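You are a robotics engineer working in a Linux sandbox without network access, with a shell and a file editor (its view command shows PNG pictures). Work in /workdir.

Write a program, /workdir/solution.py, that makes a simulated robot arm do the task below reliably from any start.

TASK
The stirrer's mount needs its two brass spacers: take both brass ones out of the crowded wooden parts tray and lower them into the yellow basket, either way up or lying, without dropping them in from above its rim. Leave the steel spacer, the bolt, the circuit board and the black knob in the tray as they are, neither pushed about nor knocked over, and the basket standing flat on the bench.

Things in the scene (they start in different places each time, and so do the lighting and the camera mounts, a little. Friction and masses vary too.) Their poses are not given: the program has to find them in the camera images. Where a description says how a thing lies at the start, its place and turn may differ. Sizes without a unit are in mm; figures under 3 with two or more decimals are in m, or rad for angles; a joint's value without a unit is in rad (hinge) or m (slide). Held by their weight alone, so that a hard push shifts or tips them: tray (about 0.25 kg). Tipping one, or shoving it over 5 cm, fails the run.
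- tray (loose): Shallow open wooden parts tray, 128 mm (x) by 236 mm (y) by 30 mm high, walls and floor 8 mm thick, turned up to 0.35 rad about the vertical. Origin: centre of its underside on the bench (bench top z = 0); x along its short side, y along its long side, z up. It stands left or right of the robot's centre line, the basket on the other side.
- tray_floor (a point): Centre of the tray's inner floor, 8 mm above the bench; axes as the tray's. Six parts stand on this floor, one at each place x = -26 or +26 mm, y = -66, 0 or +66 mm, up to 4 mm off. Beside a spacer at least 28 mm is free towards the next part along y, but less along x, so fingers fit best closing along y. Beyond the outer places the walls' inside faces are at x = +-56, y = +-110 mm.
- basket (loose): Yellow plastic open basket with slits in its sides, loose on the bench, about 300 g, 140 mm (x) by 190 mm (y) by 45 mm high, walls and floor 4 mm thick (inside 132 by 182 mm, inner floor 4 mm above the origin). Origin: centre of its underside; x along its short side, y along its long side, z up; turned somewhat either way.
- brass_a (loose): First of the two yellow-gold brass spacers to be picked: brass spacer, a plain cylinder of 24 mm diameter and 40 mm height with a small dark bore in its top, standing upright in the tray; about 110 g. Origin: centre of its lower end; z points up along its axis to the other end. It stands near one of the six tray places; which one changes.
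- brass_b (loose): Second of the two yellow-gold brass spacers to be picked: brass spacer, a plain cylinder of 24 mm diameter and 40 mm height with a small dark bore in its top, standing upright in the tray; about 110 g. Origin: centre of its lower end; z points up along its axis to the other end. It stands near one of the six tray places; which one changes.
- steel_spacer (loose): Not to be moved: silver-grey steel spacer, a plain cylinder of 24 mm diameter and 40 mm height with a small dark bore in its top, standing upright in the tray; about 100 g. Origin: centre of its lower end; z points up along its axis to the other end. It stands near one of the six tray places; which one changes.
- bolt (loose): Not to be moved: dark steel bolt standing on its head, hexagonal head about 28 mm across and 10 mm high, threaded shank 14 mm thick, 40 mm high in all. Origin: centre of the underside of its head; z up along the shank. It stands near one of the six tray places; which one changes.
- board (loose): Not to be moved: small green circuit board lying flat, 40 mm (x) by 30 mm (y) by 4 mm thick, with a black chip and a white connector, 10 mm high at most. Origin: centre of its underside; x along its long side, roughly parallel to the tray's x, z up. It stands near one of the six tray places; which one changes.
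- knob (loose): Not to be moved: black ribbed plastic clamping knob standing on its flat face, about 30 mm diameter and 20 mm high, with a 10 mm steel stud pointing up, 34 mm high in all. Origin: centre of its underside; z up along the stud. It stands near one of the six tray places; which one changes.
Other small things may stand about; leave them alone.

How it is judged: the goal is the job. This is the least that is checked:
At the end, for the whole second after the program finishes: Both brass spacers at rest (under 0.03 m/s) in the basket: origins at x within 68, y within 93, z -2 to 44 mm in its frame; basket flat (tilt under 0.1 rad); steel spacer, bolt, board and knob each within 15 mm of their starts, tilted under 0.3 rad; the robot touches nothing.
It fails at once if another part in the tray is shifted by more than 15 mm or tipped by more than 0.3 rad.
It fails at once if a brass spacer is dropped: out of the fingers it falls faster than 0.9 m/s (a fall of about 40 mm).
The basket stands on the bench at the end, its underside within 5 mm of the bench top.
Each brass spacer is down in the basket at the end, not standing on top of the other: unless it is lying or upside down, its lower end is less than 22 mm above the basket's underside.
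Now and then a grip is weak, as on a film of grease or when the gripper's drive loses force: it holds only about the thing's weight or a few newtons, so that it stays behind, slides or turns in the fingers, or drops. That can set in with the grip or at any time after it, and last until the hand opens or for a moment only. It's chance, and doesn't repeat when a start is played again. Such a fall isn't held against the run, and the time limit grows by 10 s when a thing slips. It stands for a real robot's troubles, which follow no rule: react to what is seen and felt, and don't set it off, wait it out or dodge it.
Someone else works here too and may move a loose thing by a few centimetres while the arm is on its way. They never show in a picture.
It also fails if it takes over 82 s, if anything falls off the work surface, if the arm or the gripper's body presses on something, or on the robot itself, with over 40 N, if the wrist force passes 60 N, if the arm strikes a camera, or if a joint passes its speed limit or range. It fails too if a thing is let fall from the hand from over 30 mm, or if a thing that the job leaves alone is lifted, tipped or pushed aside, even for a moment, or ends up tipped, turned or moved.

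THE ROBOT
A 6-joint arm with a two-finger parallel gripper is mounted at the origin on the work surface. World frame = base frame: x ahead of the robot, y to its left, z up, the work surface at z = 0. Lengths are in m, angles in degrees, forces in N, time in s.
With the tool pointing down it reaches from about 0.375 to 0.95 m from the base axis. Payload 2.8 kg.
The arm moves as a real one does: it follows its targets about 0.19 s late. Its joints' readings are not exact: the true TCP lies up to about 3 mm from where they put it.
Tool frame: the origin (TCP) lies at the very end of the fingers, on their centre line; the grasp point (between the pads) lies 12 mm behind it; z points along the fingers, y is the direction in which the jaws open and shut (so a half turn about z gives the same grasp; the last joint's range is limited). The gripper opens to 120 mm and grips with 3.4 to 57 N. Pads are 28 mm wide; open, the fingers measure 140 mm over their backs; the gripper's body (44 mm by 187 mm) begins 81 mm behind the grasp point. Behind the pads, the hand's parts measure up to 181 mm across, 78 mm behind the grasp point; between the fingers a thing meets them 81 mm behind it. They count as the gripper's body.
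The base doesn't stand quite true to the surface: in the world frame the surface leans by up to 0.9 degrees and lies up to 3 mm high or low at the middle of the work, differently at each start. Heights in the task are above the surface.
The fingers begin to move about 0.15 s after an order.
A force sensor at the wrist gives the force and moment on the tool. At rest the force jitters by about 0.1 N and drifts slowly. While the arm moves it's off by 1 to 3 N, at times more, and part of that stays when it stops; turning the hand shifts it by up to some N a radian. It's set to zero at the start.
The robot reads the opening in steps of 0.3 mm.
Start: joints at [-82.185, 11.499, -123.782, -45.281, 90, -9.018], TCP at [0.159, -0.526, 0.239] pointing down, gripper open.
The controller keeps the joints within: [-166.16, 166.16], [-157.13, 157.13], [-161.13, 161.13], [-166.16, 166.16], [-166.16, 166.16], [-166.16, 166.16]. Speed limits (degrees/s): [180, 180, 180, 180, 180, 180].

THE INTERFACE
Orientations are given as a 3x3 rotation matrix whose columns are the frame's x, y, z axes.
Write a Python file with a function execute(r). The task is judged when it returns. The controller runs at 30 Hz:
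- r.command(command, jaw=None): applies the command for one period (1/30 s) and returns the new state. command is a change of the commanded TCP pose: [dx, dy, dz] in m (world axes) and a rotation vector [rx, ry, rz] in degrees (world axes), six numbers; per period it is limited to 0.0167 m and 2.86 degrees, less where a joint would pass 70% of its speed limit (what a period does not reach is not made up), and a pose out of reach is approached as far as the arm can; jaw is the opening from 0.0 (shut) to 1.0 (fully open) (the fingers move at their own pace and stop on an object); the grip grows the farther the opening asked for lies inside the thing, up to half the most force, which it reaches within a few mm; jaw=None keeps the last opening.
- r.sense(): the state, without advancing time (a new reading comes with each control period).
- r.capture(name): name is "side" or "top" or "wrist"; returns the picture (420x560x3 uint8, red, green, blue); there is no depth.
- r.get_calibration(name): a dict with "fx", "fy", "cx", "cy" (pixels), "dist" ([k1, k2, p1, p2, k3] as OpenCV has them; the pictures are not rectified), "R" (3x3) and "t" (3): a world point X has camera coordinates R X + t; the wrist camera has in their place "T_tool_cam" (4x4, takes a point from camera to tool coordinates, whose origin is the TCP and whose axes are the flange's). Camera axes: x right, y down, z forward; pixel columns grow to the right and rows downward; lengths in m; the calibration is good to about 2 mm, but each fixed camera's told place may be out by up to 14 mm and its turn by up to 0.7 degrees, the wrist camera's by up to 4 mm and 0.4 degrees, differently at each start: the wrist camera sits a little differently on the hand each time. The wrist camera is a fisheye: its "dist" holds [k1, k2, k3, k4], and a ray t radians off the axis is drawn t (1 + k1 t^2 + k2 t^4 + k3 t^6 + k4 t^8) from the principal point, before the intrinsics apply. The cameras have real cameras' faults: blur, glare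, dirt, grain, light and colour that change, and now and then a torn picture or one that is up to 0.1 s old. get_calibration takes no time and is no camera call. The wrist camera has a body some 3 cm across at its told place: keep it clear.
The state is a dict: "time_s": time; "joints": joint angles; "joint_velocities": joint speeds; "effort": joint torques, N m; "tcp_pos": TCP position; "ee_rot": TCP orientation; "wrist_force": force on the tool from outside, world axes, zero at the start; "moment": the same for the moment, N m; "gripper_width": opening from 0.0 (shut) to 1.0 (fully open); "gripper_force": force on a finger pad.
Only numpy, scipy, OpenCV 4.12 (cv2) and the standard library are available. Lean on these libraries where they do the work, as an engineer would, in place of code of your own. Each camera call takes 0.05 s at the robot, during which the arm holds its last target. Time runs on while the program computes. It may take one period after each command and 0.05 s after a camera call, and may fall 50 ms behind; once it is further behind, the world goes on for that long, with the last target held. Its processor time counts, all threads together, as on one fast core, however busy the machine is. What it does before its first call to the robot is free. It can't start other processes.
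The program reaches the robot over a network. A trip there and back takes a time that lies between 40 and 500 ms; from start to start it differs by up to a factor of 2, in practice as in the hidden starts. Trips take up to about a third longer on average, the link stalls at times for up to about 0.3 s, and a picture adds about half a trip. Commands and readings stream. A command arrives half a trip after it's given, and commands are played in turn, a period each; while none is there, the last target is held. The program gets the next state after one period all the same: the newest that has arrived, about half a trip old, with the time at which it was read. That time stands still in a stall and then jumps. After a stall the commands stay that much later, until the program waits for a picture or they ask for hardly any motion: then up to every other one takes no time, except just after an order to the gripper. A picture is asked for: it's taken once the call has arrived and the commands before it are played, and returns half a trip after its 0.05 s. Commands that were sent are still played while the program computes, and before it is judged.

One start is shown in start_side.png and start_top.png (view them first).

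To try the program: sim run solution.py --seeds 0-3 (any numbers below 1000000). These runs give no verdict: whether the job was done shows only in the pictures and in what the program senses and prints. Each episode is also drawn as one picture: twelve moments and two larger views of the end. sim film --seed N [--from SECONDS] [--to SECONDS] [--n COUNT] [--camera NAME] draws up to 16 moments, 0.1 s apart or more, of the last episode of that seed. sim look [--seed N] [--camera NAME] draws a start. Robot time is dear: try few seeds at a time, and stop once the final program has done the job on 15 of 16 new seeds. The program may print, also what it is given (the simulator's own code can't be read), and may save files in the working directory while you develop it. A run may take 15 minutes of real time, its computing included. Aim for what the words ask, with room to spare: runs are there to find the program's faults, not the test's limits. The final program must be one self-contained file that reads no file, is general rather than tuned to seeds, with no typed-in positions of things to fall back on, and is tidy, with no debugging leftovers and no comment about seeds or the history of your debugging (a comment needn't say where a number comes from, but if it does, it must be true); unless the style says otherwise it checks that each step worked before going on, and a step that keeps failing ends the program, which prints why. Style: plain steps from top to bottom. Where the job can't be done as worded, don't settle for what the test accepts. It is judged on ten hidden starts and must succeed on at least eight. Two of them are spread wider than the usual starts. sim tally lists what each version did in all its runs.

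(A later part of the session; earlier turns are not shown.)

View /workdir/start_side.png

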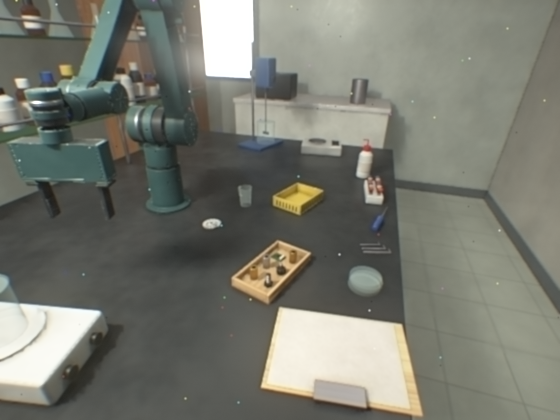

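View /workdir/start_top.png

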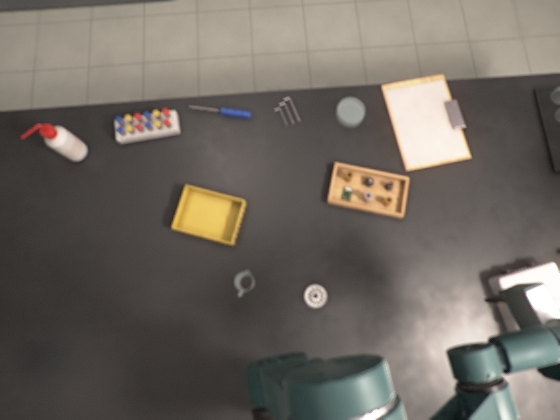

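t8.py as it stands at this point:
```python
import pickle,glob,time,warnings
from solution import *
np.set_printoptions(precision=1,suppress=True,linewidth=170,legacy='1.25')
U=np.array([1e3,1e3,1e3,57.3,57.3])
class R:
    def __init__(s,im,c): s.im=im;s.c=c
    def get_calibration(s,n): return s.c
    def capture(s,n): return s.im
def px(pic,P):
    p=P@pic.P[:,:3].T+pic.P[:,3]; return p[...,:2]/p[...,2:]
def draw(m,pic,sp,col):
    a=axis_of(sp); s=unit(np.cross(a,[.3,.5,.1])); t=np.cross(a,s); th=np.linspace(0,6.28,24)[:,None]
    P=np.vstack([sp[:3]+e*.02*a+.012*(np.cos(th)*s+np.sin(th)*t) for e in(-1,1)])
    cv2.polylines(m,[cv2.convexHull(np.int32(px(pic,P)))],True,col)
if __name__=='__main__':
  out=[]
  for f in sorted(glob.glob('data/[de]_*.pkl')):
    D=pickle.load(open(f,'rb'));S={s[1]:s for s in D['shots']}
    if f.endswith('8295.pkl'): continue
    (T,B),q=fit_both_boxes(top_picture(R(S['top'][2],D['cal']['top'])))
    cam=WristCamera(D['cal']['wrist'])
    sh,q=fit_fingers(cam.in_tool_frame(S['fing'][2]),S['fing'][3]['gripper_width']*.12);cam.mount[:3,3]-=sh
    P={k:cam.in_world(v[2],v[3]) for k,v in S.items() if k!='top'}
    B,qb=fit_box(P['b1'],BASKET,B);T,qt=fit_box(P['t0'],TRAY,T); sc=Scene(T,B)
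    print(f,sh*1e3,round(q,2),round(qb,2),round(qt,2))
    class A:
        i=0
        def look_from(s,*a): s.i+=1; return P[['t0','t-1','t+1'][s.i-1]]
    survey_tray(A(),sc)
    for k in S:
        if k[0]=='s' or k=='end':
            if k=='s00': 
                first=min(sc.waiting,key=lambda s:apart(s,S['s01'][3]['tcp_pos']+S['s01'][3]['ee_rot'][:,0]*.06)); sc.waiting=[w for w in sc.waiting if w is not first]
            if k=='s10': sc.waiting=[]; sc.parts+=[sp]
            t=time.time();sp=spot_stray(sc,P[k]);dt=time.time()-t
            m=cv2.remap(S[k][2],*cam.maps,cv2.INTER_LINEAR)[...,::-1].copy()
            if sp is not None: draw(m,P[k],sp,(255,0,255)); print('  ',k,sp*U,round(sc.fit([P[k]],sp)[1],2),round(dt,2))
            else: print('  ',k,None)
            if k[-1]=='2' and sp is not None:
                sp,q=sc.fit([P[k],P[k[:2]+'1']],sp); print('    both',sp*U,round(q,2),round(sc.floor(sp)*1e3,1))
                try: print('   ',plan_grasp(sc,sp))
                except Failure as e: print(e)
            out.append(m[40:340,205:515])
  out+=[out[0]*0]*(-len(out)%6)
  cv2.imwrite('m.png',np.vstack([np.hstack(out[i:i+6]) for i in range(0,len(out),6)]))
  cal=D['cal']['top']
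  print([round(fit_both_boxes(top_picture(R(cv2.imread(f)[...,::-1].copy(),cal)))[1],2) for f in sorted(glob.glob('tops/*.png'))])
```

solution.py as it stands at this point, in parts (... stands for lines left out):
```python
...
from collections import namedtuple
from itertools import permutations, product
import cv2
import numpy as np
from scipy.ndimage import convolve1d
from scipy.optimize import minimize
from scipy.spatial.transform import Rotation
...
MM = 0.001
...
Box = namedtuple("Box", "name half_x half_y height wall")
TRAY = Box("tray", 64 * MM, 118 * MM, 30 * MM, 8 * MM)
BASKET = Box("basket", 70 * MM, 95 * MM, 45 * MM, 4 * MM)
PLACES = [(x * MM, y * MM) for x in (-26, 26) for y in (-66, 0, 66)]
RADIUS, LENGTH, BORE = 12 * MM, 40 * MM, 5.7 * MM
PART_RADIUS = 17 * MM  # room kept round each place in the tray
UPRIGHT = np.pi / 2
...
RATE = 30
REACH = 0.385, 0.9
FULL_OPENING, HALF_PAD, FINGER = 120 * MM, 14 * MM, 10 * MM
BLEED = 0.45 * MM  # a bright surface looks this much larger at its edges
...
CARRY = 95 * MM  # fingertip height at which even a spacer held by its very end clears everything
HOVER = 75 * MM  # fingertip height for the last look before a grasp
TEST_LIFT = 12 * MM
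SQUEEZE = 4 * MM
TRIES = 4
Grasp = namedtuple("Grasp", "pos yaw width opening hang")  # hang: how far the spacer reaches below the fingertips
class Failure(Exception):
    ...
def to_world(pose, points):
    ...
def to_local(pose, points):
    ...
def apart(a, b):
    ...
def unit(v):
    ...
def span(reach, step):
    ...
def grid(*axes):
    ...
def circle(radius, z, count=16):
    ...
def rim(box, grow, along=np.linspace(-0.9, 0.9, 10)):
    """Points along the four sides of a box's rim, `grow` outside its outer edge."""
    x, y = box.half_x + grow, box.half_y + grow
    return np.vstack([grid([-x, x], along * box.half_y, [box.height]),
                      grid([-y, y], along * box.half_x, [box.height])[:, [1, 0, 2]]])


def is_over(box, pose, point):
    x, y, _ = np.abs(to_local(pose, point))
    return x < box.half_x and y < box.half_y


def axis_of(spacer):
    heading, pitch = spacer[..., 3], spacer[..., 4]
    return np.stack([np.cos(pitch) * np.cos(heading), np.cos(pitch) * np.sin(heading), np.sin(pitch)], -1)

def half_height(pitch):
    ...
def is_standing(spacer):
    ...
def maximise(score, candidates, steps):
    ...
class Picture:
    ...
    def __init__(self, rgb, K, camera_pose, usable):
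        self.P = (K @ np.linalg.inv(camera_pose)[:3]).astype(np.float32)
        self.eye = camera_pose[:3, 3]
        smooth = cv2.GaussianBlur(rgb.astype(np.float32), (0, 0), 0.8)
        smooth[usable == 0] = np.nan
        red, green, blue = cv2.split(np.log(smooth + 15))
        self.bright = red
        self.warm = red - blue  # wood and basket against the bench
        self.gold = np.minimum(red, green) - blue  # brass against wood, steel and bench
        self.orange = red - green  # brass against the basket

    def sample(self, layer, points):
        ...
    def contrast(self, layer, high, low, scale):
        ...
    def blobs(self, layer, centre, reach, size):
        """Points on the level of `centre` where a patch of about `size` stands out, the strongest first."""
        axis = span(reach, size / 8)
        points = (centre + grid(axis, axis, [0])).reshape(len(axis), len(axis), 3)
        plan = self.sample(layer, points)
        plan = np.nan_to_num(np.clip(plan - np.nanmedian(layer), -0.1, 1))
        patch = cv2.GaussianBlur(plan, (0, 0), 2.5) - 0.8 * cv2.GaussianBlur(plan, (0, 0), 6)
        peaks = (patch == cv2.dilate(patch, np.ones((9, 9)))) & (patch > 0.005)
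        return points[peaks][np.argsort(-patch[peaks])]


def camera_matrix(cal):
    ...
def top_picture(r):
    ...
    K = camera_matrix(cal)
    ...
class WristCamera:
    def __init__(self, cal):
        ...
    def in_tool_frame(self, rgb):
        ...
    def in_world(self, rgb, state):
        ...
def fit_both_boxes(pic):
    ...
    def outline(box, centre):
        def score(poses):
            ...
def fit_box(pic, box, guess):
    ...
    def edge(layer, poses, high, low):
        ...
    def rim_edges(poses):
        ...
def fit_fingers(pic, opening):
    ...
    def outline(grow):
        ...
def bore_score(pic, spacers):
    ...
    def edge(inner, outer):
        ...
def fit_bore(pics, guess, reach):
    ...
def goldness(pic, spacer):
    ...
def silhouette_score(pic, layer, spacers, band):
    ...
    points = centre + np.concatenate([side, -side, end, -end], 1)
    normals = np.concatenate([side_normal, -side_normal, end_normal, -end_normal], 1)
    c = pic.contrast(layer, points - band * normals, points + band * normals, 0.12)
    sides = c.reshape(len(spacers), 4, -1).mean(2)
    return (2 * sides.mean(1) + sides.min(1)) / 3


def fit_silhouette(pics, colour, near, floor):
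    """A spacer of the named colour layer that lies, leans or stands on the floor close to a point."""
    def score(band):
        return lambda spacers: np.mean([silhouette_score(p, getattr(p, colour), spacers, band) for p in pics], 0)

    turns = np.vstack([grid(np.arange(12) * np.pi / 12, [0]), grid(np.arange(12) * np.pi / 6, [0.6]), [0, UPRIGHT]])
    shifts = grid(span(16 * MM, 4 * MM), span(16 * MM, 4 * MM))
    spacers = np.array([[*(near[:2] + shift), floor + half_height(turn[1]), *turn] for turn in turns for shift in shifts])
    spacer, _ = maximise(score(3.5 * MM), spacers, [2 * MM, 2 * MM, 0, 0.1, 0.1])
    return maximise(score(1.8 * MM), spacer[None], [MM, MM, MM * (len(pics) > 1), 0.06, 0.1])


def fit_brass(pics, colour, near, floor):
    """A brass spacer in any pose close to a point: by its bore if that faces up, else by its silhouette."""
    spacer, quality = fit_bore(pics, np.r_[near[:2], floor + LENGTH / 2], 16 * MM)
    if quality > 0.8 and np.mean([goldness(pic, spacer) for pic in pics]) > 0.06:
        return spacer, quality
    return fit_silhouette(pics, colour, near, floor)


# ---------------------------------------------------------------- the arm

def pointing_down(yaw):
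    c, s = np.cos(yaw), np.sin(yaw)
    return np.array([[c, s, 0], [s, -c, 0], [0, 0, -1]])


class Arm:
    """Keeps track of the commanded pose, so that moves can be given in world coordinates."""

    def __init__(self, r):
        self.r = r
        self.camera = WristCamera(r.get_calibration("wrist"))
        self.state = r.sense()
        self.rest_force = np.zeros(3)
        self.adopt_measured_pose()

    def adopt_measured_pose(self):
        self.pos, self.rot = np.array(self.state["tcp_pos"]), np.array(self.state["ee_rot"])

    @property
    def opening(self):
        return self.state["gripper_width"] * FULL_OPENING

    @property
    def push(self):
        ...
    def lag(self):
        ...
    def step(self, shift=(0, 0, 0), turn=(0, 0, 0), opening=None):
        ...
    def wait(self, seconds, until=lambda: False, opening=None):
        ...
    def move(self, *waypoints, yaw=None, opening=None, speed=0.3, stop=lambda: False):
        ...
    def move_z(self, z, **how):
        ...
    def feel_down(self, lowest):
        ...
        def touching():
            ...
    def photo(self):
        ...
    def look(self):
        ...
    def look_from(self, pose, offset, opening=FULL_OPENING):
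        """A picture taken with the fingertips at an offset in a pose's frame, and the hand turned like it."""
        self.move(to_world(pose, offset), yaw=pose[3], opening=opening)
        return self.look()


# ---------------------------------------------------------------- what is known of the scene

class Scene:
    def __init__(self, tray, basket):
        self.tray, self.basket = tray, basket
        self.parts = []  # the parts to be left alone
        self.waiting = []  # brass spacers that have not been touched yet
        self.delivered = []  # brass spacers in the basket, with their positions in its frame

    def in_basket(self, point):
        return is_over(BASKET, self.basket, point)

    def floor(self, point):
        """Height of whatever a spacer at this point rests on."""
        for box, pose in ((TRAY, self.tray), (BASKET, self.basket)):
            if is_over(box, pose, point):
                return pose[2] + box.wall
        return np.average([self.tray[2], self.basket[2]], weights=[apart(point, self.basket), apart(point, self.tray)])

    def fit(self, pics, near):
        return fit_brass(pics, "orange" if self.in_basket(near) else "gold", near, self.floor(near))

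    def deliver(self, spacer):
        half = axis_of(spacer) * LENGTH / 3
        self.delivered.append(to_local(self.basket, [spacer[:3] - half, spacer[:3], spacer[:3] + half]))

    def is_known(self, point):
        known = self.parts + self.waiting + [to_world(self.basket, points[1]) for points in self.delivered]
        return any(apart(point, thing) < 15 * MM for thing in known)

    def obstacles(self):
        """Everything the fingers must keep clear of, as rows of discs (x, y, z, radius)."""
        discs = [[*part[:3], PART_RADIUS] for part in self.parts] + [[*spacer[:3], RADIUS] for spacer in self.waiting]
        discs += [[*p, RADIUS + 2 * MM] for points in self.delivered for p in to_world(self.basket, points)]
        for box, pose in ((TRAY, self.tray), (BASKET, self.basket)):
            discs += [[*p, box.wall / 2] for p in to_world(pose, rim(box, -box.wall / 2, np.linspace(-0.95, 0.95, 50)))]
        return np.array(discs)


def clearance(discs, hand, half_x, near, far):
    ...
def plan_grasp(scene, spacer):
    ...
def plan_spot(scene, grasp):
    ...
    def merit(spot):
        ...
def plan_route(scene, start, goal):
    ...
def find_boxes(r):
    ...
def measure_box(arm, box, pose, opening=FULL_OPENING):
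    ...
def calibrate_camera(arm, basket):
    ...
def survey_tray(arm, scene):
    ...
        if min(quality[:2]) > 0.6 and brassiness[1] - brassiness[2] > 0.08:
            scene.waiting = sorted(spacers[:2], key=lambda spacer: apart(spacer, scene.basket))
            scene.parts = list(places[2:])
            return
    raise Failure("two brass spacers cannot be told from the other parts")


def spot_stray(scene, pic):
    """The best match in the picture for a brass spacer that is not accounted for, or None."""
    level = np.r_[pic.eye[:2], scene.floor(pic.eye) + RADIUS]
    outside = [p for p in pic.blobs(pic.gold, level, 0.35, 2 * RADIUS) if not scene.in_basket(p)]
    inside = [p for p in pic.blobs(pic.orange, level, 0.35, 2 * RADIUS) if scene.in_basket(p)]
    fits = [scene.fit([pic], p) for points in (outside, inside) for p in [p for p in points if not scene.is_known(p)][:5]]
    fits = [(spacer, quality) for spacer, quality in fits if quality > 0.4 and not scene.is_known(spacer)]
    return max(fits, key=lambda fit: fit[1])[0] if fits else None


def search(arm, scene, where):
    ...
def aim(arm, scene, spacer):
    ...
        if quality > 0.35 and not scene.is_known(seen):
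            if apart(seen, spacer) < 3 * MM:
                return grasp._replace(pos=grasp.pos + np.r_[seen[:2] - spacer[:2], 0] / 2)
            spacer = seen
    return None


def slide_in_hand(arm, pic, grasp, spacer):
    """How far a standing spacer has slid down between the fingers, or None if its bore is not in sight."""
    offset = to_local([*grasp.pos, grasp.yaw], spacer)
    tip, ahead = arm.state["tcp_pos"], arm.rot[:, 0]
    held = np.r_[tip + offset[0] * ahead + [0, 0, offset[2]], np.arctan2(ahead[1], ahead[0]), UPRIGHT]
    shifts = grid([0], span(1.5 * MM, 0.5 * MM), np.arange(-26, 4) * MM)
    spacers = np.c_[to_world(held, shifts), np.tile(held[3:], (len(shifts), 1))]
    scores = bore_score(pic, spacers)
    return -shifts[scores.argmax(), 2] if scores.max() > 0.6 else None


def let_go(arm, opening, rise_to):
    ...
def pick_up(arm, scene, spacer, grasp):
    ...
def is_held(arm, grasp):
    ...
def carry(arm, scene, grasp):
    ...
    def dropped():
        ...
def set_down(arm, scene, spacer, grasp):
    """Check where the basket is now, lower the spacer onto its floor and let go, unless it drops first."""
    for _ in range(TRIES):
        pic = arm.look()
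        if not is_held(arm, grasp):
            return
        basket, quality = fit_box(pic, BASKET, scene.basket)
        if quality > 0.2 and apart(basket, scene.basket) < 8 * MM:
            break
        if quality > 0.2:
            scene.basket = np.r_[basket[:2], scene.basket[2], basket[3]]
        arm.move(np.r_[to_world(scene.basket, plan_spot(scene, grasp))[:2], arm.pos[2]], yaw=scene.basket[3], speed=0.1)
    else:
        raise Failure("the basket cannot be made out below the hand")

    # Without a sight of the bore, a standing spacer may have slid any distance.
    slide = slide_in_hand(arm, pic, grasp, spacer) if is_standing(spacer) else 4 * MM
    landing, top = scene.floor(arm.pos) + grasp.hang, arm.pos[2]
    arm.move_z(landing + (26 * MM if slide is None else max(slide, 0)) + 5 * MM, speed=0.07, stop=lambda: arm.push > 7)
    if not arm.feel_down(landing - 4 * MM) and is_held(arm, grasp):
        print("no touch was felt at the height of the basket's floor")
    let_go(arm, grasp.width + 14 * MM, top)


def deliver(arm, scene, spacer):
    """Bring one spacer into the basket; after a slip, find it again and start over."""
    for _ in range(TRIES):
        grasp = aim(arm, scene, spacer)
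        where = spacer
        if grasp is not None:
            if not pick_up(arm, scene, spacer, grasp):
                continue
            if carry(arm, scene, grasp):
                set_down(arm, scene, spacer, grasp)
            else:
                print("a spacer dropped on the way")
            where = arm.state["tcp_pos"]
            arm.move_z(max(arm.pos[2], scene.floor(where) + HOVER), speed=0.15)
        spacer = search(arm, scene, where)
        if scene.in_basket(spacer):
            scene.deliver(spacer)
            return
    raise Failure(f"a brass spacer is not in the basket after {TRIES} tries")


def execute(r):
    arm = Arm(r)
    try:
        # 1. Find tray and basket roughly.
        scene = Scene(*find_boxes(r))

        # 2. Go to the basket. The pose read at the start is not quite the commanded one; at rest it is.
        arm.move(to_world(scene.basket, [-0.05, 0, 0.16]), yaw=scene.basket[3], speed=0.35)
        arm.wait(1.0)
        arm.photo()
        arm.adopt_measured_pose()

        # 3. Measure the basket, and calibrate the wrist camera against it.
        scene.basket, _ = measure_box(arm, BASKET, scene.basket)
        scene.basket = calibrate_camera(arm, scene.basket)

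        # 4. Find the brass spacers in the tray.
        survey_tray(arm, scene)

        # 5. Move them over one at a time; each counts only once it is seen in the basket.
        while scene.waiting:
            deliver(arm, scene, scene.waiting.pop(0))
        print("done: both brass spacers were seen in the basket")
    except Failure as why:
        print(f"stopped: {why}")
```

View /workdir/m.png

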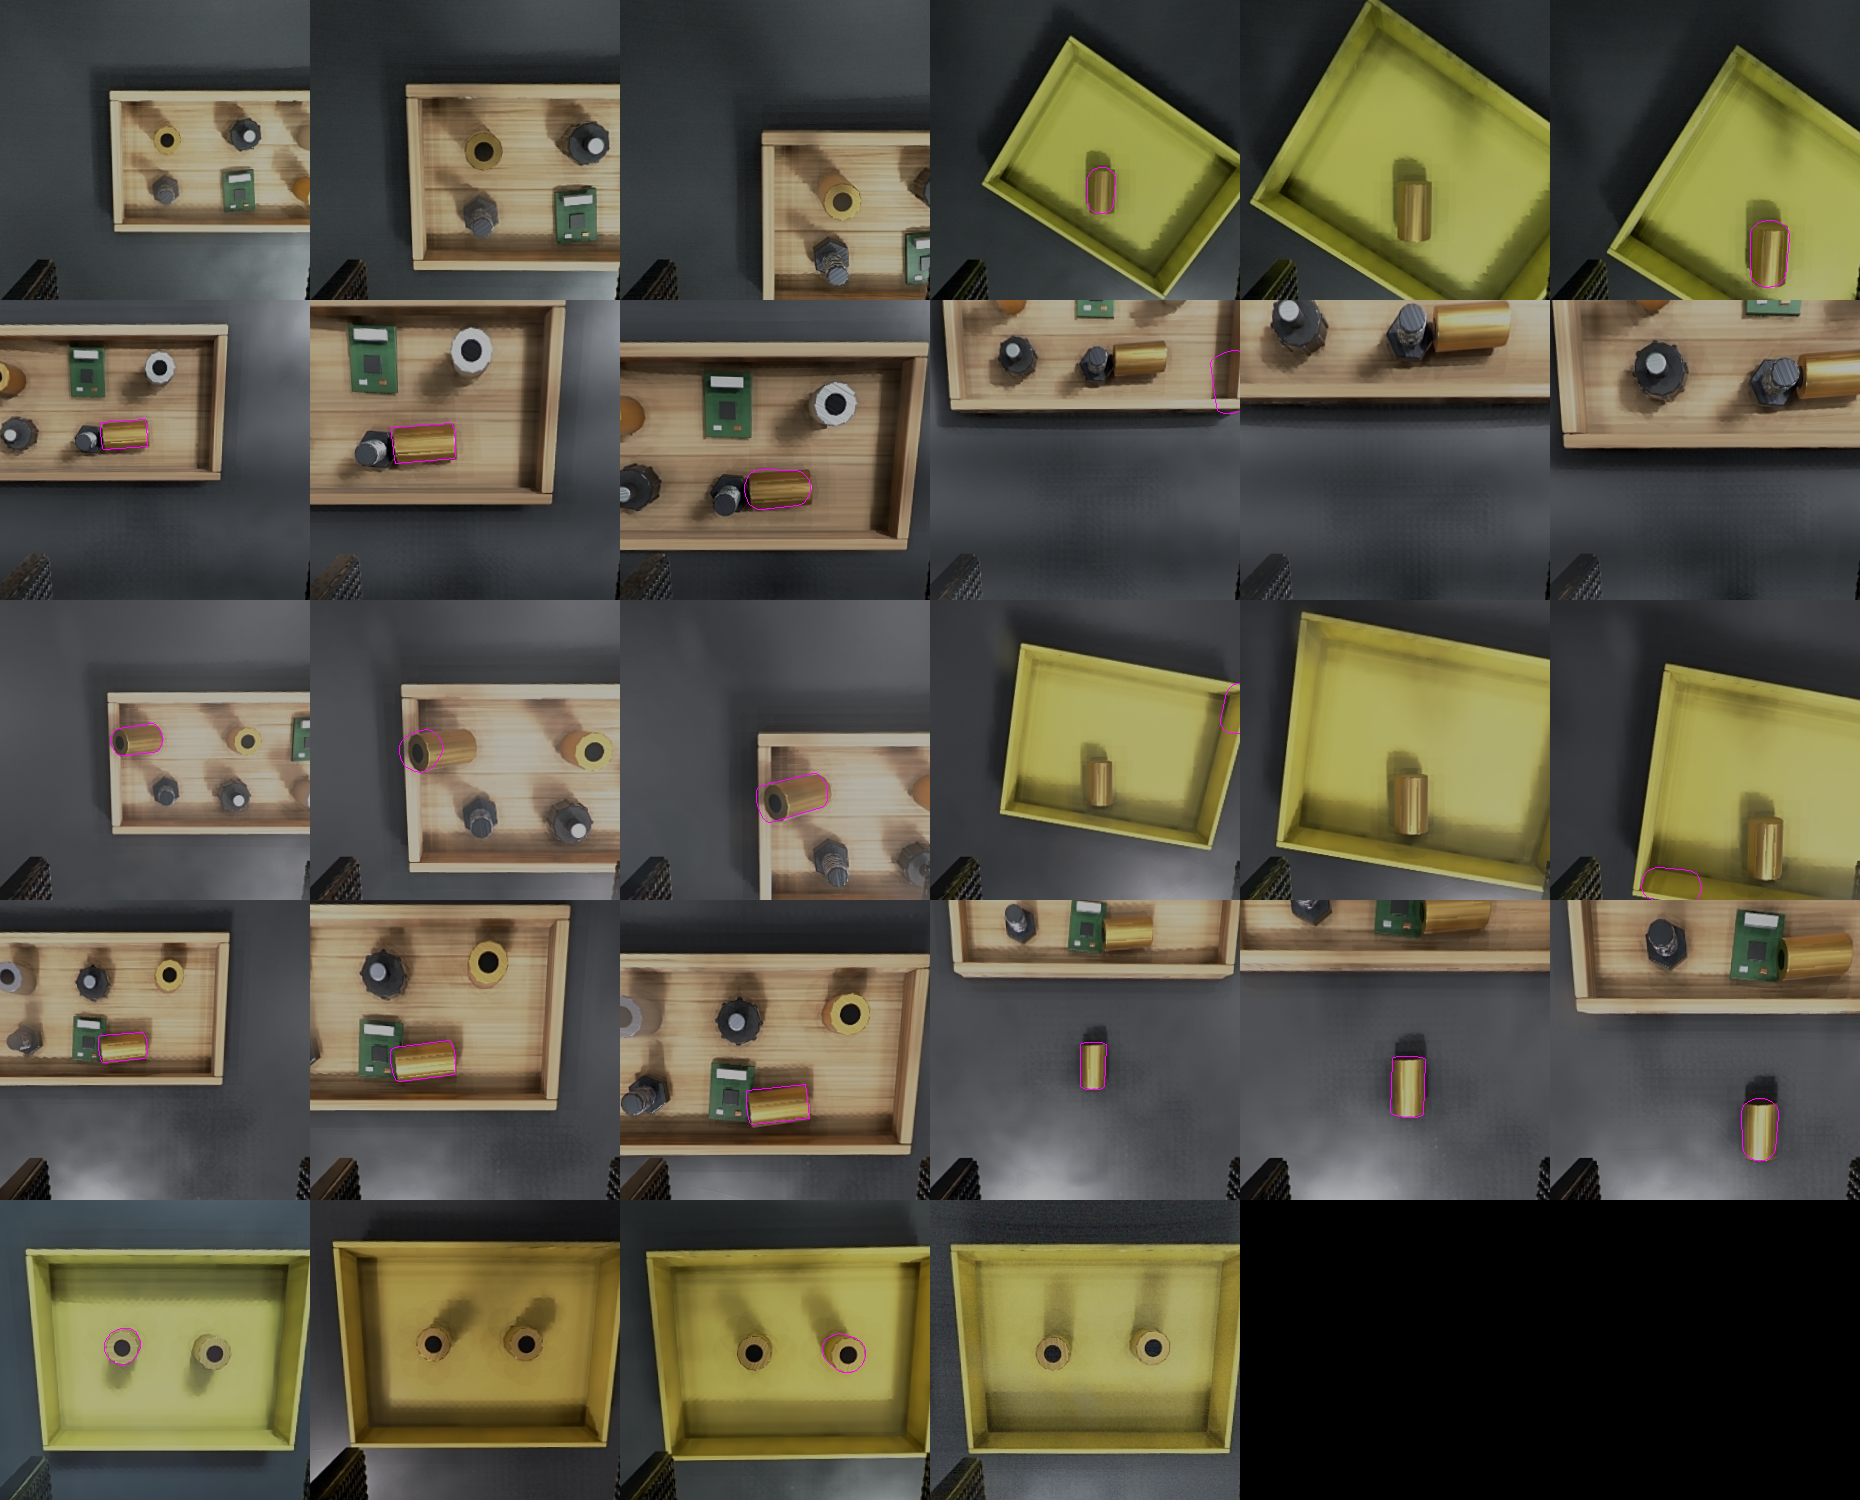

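```bash
cd /workdir; python3 - <<'E'
s=open('solution.py').read()
def rep(a,b):
    global s
    assert s.count(a)==1,a
    s=s.replace(a,b)
def between(a,b,new):
    global s
    i=s.index(a); j=s.index(b,i); s=s[:i]+new+s[j:]
rep('''        plan = self.sample(layer, points)
        plan = np.nan_to_num(np.clip(plan - np.nanmedian(layer), -0.1, 1))
        patch = cv2.GaussianBlur(plan, (0, 0), 2.5) - 0.8 * cv2.GaussianBlur(plan, (0, 0), 6)
''','''        plan = np.nan_to_num(self.sample(layer, points) - np.nanmedian(layer[::4, ::4]))
        patch = cv2.GaussianBlur(plan, (0, 0), 2.5) - cv2.GaussianBlur(plan, (0, 0), 6)
''')
rep("self.orange = red - green  #","self.orange = 2 * (red - green)  #")
between("def fit_silhouette","# ---------------------------------------------------------------- the arm",'''def fit_silhouette(pics, colour, near, floor):
    """A spacer of the named colour layer that lies, leans or stands on the floor close to a point."""
    def score(band):
        return lambda spacers: np.mean([silhouette_score(p, getattr(p, colour), spacers, band) for p in pics], 0)

    turns = np.vstack([grid(np.arange(12) * np.pi / 12, [0]), grid(np.arange(12) * np.pi / 6, [0.6]), [0, UPRIGHT]])
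    shifts = grid(span(16 * MM, 4 * MM), span(16 * MM, 4 * MM))
    turns, shifts = np.repeat(turns, len(shifts), 0), np.tile(shifts, (len(turns), 1))
    spacers = np.c_[near[:2] + shifts, floor + half_height(turns[:, 1]), turns]
    spacer, _ = maximise(score(3.5 * MM), spacers, [2 * MM, 2 * MM, 0, 0.1, 0.1])
    return maximise(score(1.8 * MM), spacer[None], [MM, MM, MM * (len(pics) > 1), 0.06, 0.1])


def fit_any_pose(pics, colour, near, floor):
    """A spacer close to a point: by its bore if that plainly faces up, else by its silhouette."""
    standing, bore = fit_bore(pics, np.r_[near[:2], floor + LENGTH / 2], 12 * MM)
    if bore > 0.9:
        return standing, bore
    outline = np.mean([silhouette_score(pic, getattr(pic, colour), standing[None], 1.8 * MM) for pic in pics])
    return max((standing, (bore + outline) / 2), fit_silhouette(pics, colour, near, floor), key=lambda fit: fit[1])


def refit(pic, spacer):
    """A brass spacer whose pose is all but known, checked in one more picture."""
    if is_standing(spacer):
        standing, bore = fit_bore([pic], spacer, 10 * MM)
        if bore > 0.55:
            return standing, bore
    shifts = grid(span(10 * MM, 2 * MM), span(10 * MM, 2 * MM), [0], span(0.2, 0.1), [0])
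    return maximise(lambda spacers: silhouette_score(pic, pic.gold, spacers, 1.8 * MM), spacer + shifts, [MM, MM, 0, 0.05, 0])


def candidates(pic, colour, centre, reach, floor):
    """Points that may be spacers: the dark spots that look like bores, then the patches of the right colour."""
    dark = pic.blobs(-pic.bright, np.r_[centre[:2], floor + LENGTH], reach, 2 * BORE) - [0, 0, LENGTH / 2]
    bores = [] if len(dark) == 0 else dark[bore_score(pic, np.c_[dark, np.zeros(len(dark))]) > 0.5]
    return [*bores, *pic.blobs(getattr(pic, colour), np.r_[centre[:2], floor + RADIUS], reach, 2 * RADIUS)]


''')
rep('''def is_over(box, pose, point):
    x, y, _ = np.abs(to_local(pose, point))
    return x < box.half_x and y < box.half_y
''','''def is_over(box, pose, point, grow=0.0):
    x, y, _ = np.abs(to_local(pose, point))
    return x < box.half_x + grow and y < box.half_y + grow
''')
between("        self.delivered = []","    def floor",'''        self.delivered = []  # brass spacers in the basket

    def follow(self, pic):
        """Note if the picture shows that tray or basket has been moved, along with what is in it."""
        self.tray, self.parts, self.waiting = followed(pic, TRAY, self.tray, self.parts, self.waiting)
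        self.basket, self.delivered = followed(pic, BASKET, self.basket, self.delivered)

''')
between("    def fit(self, pics, near)","    def obstacles",'''    def is_known(self, point):
        return any(apart(point, thing) < 15 * MM for thing in self.parts + self.waiting)

''')
rep("discs += [[*p, RADIUS + 2 * MM] for points in self.delivered for p in to_world(self.basket, points)]",
    "discs += [[*(s[:3] + t * axis_of(s)), RADIUS + 2 * MM] for s in self.delivered for t in span(LENGTH / 3, LENGTH / 3)]")
rep("class Scene:",'''def followed(pic, box, pose, *contents):
    """A box's pose and the lists of things in it, moved to where the picture clearly shows the box."""
    if apart(pose, pic.eye) < 0.25:
        fit, quality = fit_box(pic, box, pose)
        if quality > 0.42 and apart(fit, pose) > 4 * MM:
            fit[2] = pose[2]
            return fit, *([np.r_[to_world(fit, to_local(pose, thing)), thing[3:]] for thing in things] for things in contents)
    return pose, *contents


class Scene:''')
between("def spot_stray","def slide_in_hand",'''def spot_in_basket(scene, pic):
    """The spacers that the picture shows in the basket."""
    def inside(point):
        return is_over(BASKET, scene.basket, point, -BASKET.wall - 7 * MM)

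    floor, found = scene.floor(scene.basket), []
    for point in [p for p in candidates(pic, "orange", scene.basket, 0.13, floor) if inside(p)][:5]:
        if len(found) < 2 - len(scene.waiting) and all(apart(point, other) > 20 * MM for other in found):
            spacer, quality = fit_any_pose([pic], "orange", point, floor)
            if quality > 0.6 and inside(spacer) and all(apart(spacer, other) > 20 * MM for other in found):
                found.append(spacer)
    return found


def spot_stray(scene, pic):
    """The best match in the picture for a brass spacer outside the basket that is not accounted for."""
    def possible(point):
        at_rim = point[:3] + (pic.eye - point[:3]) * (scene.basket[2] + BASKET.height - point[2]) / (pic.eye[2] - point[2])
        return not (scene.is_known(point) or any(is_over(BASKET, scene.basket, p, 2 * MM) for p in (point, at_rim)))

    points = [p for p in candidates(pic, "gold", pic.eye, 0.3, scene.floor(pic.eye)) if possible(p)][:7]
    fits = [fit_any_pose([pic], "gold", p, scene.floor(p)) for p in points]
    return max((fit for fit in fits if possible(fit[0])), key=lambda fit: fit[1], default=(None, 0))


def locate(arm, scene, where):
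    """Look for the spacer round `where`. None if it is in the basket; else its pose, measured from two sides."""
    views = [(-0.05, 0, 0.16), (-0.05, 0, 0.28), (0.08, 0, 0.24), (-0.18, 0, 0.24), (-0.05, 0.16, 0.2), (-0.05, -0.16, 0.2)]
    for tried, view in enumerate(views + views[:1]):
        pic = arm.look_from(where, view)
        scene.follow(pic)
        inside = spot_in_basket(scene, pic)
        if len(inside) > len(scene.delivered):
            scene.delivered = inside
            return None
        needed = 0.62 - 0.03 * tried
        spacer, quality = spot_stray(scene, pic)
        if quality > needed:
            pics = [arm.look_from([*spacer[:3], 0], [-0.06, side * 0.03, 0.11]) for side in (-1, 1)]
            spacer, quality = fit_any_pose(pics, "gold", spacer, scene.floor(spacer))
            if quality > needed and not scene.is_known(spacer):
                return spacer
    raise Failure("a brass spacer is lost and cannot be found")


def aim(arm, scene, spacer):
    """Hover over the spacer until a fresh picture agrees with its pose; the grasp, or None if it is not there."""
    for back in (0, 0, 30 * MM):
        grasp = plan_grasp(scene, spacer)
        pic = arm.look_from([*grasp.pos[:2], scene.floor(spacer), grasp.yaw], [-back, 0, HOVER], grasp.opening)
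        seen, quality = refit(pic, spacer)
        if quality > 0.45:
            if apart(seen, spacer) < 3 * MM:
                return grasp._replace(pos=grasp.pos + np.r_[seen[:2] - spacer[:2], 0] / 2)
            scene.follow(pic)
            spacer = seen
            if scene.is_known(spacer):
                break
    return None


''')
between("        basket, quality = fit_box(pic, BASKET, scene.basket)","    else:\n        raise Failure(\"the basket cannot",'''        basket, quality = fit_box(pic, BASKET, scene.basket)
        if quality > 0.2 and apart(basket, scene.basket) < 8 * MM:
            break
        if quality > 0.2:
            scene.basket, scene.delivered = moved(scene.basket, basket, scene.delivered)
        arm.move(np.r_[to_world(scene.basket, plan_spot(scene, grasp))[:2], arm.pos[2]], yaw=scene.basket[3], speed=0.1)
''')
between("def followed","class Scene",'''def moved(old, new, *contents):
    """The pose of a box that has slid from `old` to `new`, and its lists of things after going along."""
    new = np.r_[new[:2], old[2], new[3]]
    return new, *([np.r_[to_world(new, to_local(old, thing)), thing[3:]] for thing in things] for things in contents)


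def seen_elsewhere(pic, box, pose):
    """The box's pose if the picture clearly shows it in a new place, else the old pose."""
    fit, quality = fit_box(pic, box, pose) if apart(pose, pic.eye) < 0.2 else (pose, 0)
    return fit if quality > 0.42 and apart(fit, pose) > 4 * MM else pose


''')
rep("followed(pic, TRAY, self.tray, self.parts, self.waiting)","moved(self.tray, seen_elsewhere(pic, TRAY, self.tray), self.parts, self.waiting)")
rep("followed(pic, BASKET, self.basket, self.delivered)","moved(self.basket, seen_elsewhere(pic, BASKET, self.basket), self.delivered)")
between("def deliver(","def execute",'''def deliver(arm, scene, spacer):
    """Bring one spacer into the basket; after a slip, find it again and start over."""
    for _ in range(TRIES):
        grasp = aim(arm, scene, spacer)
        if grasp is None:
            print("a spacer is not where it was")
            where = [*spacer[:2], scene.tray[2], 0]
        elif not pick_up(arm, scene, spacer, grasp):
            continue
        elif not carry(arm, scene, grasp):
            print("a spacer dropped on the way")
            where = [*arm.state["tcp_pos"][:2], scene.tray[2], 0]
            arm.move_z(scene.tray[2] + CARRY, speed=0.15)
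        else:
            set_down(arm, scene, spacer, grasp)
            where = scene.basket
        spacer = locate(arm, scene, where)
        if spacer is None:
            return
    raise Failure(f"a brass spacer is not in the basket after {TRIES} tries")


''')
open('solution.py','w').write(s)
t=open('t8.py').read()
a=t.index("    for k in S:"); b=t.index("  out+=")
t=t[:a]+'''    w0=sc.waiting; sc.waiting=[]
    print('  empty',[len(spot_in_basket(sc,P[k])) for k in('b1','fing','t0','t-1','t+1')]); sc.waiting=w0
    print('  nostray',[round(spot_stray(sc,P[k])[1],2) for k in('b1','fing','t0','t-1','t+1')])
    for k in S:
        if k[0]=='s' or k=='end':
            if k=='s00': 
                first=min(sc.waiting,key=lambda s:apart(s,S['s01'][3]['tcp_pos']+S['s01'][3]['ee_rot'][:,0]*.06)); sc.waiting=[w for w in sc.waiting if w is not first]
            if k=='s10': sc.waiting=[]; sc.parts+=[sp]
            if k=='end': sc.waiting=[]
            t=time.time();sc.follow(P[k]);ins=spot_in_basket(sc,P[k]);sp,q=spot_stray(sc,P[k]);dt=time.time()-t
            m=cv2.remap(S[k][2],*cam.maps,cv2.INTER_LINEAR)[...,::-1].copy()
            for i in ins: draw(m,P[k],i,(255,0,0))
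            print('  ',k,len(ins),sp is not None and sp*U,round(q,2),round(dt,2))
            if q>.5: draw(m,P[k],sp,(255,0,255))
            if k[-1]=='2' and q>.5:
                sp,q=fit_any_pose([P[k],P[k[:2]+'1']],'gold',sp,sc.floor(sp)); print('    both',sp*U,round(q,2),round(sc.floor(sp)*1e3,1))
                try: print('   ',plan_grasp(sc,sp)[1:])
                except Failure as e: print(e)
            out.append(m[40:340,205:515])
'''+t[b:]
open('t8.py','w').write(t)
E
python3 t8.py
```

View /workdir/m.png

```text
data/d_4827.pkl [-3.   2.   1.7] 0.82 0.82 0.84
  empty [0, 0, 0, 0, 0]
  nostray [0.35, 0.07, 0.46, 0.48, 0.51]
   s00 0 [538.  343.2  23.    0.   90. ] 1.0 0.4
   s01 0 [537.4 343.2  23.    0.   90. ] 1.0 0.43
   s02 0 [537.5 343.1  23.    0.   90. ] 0.98 0.4
    both [537.6 343.1  23.4   0.   90. ] 0.99 3.0
    (-0.09932866176782107, 0.024, 0.042, 0.012)
   s10 1 [ 281.7 -118.7   17.2    0.    90. ] 0.42 0.55
   s11 1 [ 316.8 -351.7   18.8   31.    39.5] 0.02 0.35
   s12 1 False 0 0.43
data/d_5094.pkl [ 1.6  0.4 -2.3] 0.63 0.84 0.86
  empty [0, 0, 0, 0, 0]
  nostray [0.05, 0.1, 0.46, 0.52, 0.47]
   s00 0 [ 428.5 -319.8   30.8  345.5   65.5] 0.47 0.5
   s01 0 [ 481.5 -258.6   21.6   70.6    9.5] 0.97 0.48
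   s02 0 [ 481.5 -259.5   21.6   68.1    7.5] 0.97 0.47
    both [ 481.5 -259.1   21.6   70.     8.3] 0.97 9.6
    (1.2224968868874244, 0.024, 0.032, 0.007748271635441138)
   s10 0 [ 276.3 -113.7   20.6    0.    90. ] 0.52 0.43
   s11 0 [ 443.8 -315.4   30.8  122.3   33.2] 0.41 0.51
   s12 0 [ 444.  -323.9   21.6  117.9   13.7] 0.38 0.48
data/d_5781.pkl [-0.8 -0.6 -0.4] 0.66 0.78 0.78
  empty [0, 0, 0, 0, 0]
  nostray [0.17, 0.02, 0.44, 0.38, 0.45]
   s00 0 [589.5 422.8  27.2 291.1  40.6] 0.64 0.42
   s01 0 [589.4 422.8  27.2 296.3  37.4] 0.68 0.43
   s02 0 [588.6 425.1  27.2 110.6  30.4] 0.66 0.44
    both [589.9 423.   27.1 302.1  39.9] 0.59 6.0
    (-1.0113574473834186, 0.024, 0.032, 0.014038226778443942)
   s10 1 [ 651.4 -431.8   20.2   64.2   39.8] 0.23 0.44
   s11 1 [ 424.4 -289.6   11.   114.1   16.8] 0.03 0.3
   s12 1 [513.   56.1  10.8 117.6   1.9] 0.06 0.41
data/d_6644.pkl [-2.3 -1.7  3.4] 0.59 0.81 0.86
  empty [0, 0, 0, 0, 0]
  nostray [0.25, 0.14, 0.51, 0.45, 0.58]
   s00 0 [643.4 211.4  21.2  80.3  20.6] 0.88 0.43
   s01 0 [643.  209.3  30.4 269.3  40.9] 0.9 0.45
   s02 0 [642.6 209.5  21.2  84.3  -4.2] 0.95 0.44
    both [642.2 210.8  20.1  81.6  13.9] 0.92 9.2
there is no room for the fingers beside a brass spacer
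   s10 0 [540.7 262.6  13.5 166.6 -15.3] 0.99 0.44
   s11 0 [539.7 262.2  22.7  -6.2  42.7] 0.99 0.43
   s12 0 [537.6 262.2  13.5 167.   -0.8] 0.97 0.4
    both [538.1 262.4  14.6 166.6   0.7] 0.98 1.5
    (-0.23388991517013125, 0.024, 0.042, 0.004235868172515393)
data/e_4649.pkl [-0.1 -0.3  0.2] 0.64 0.8 0.83
  empty [0, 0, 0, 0, 0]
  nostray [0.38, 0, 0.53, 0.43, 0.48]
   end 2 [494.8  55.   29.2  40.6  43.7] 0.38 0.52
data/e_5617.pkl [2.9 1.7 2.7] 0.85 0.84 0.86
  empty [0, 0, 0, 0, 0]
  nostray [0.76, 0.2, 0.43, 0.58, 0.42]
   end 2 [857.6 380.7  21.5 229.2  47.2] 0.25 0.47
data/e_5797.pkl [0.6 0.7 4.8] 0.66 0.83 0.88
  empty [0, 0, 0, 0, 0]
  nostray [0.41, 0.38, 0.42, 0.51, 0.54]
   end 2 [589.3  30.7  31.5  90.6  33.2] 0.39 0.5
data/e_6298.pkl [ 0.  2. -2.] 0.75 0.81 0.87
  empty [0, 0, 0, 0, 0]
  nostray [0.45, 0.44, 0.47, 0.49, 0.44]
   end 2 [583.8 -44.7  30.  327.   37.8] 0.52 0.5
[0.75, 0.75, 0.85, 0.58, 0.76, 0.79, 0.87, 0.76, 0.82, 0.64, 0.81, 0.81, 0.82, 0.8, 0.78, 0.7, 0.52, 0.84, 0.68, 0.67, 0.78, 0.82, 0.83, 0.75, 0.78, 0.76, 0.81, 0.79, 0.8, 0.8, 0.83, 0.82, 0.75, 0.86, 0.81, 0.8, 0.77, 0.86, 0.85, 0.81]
```

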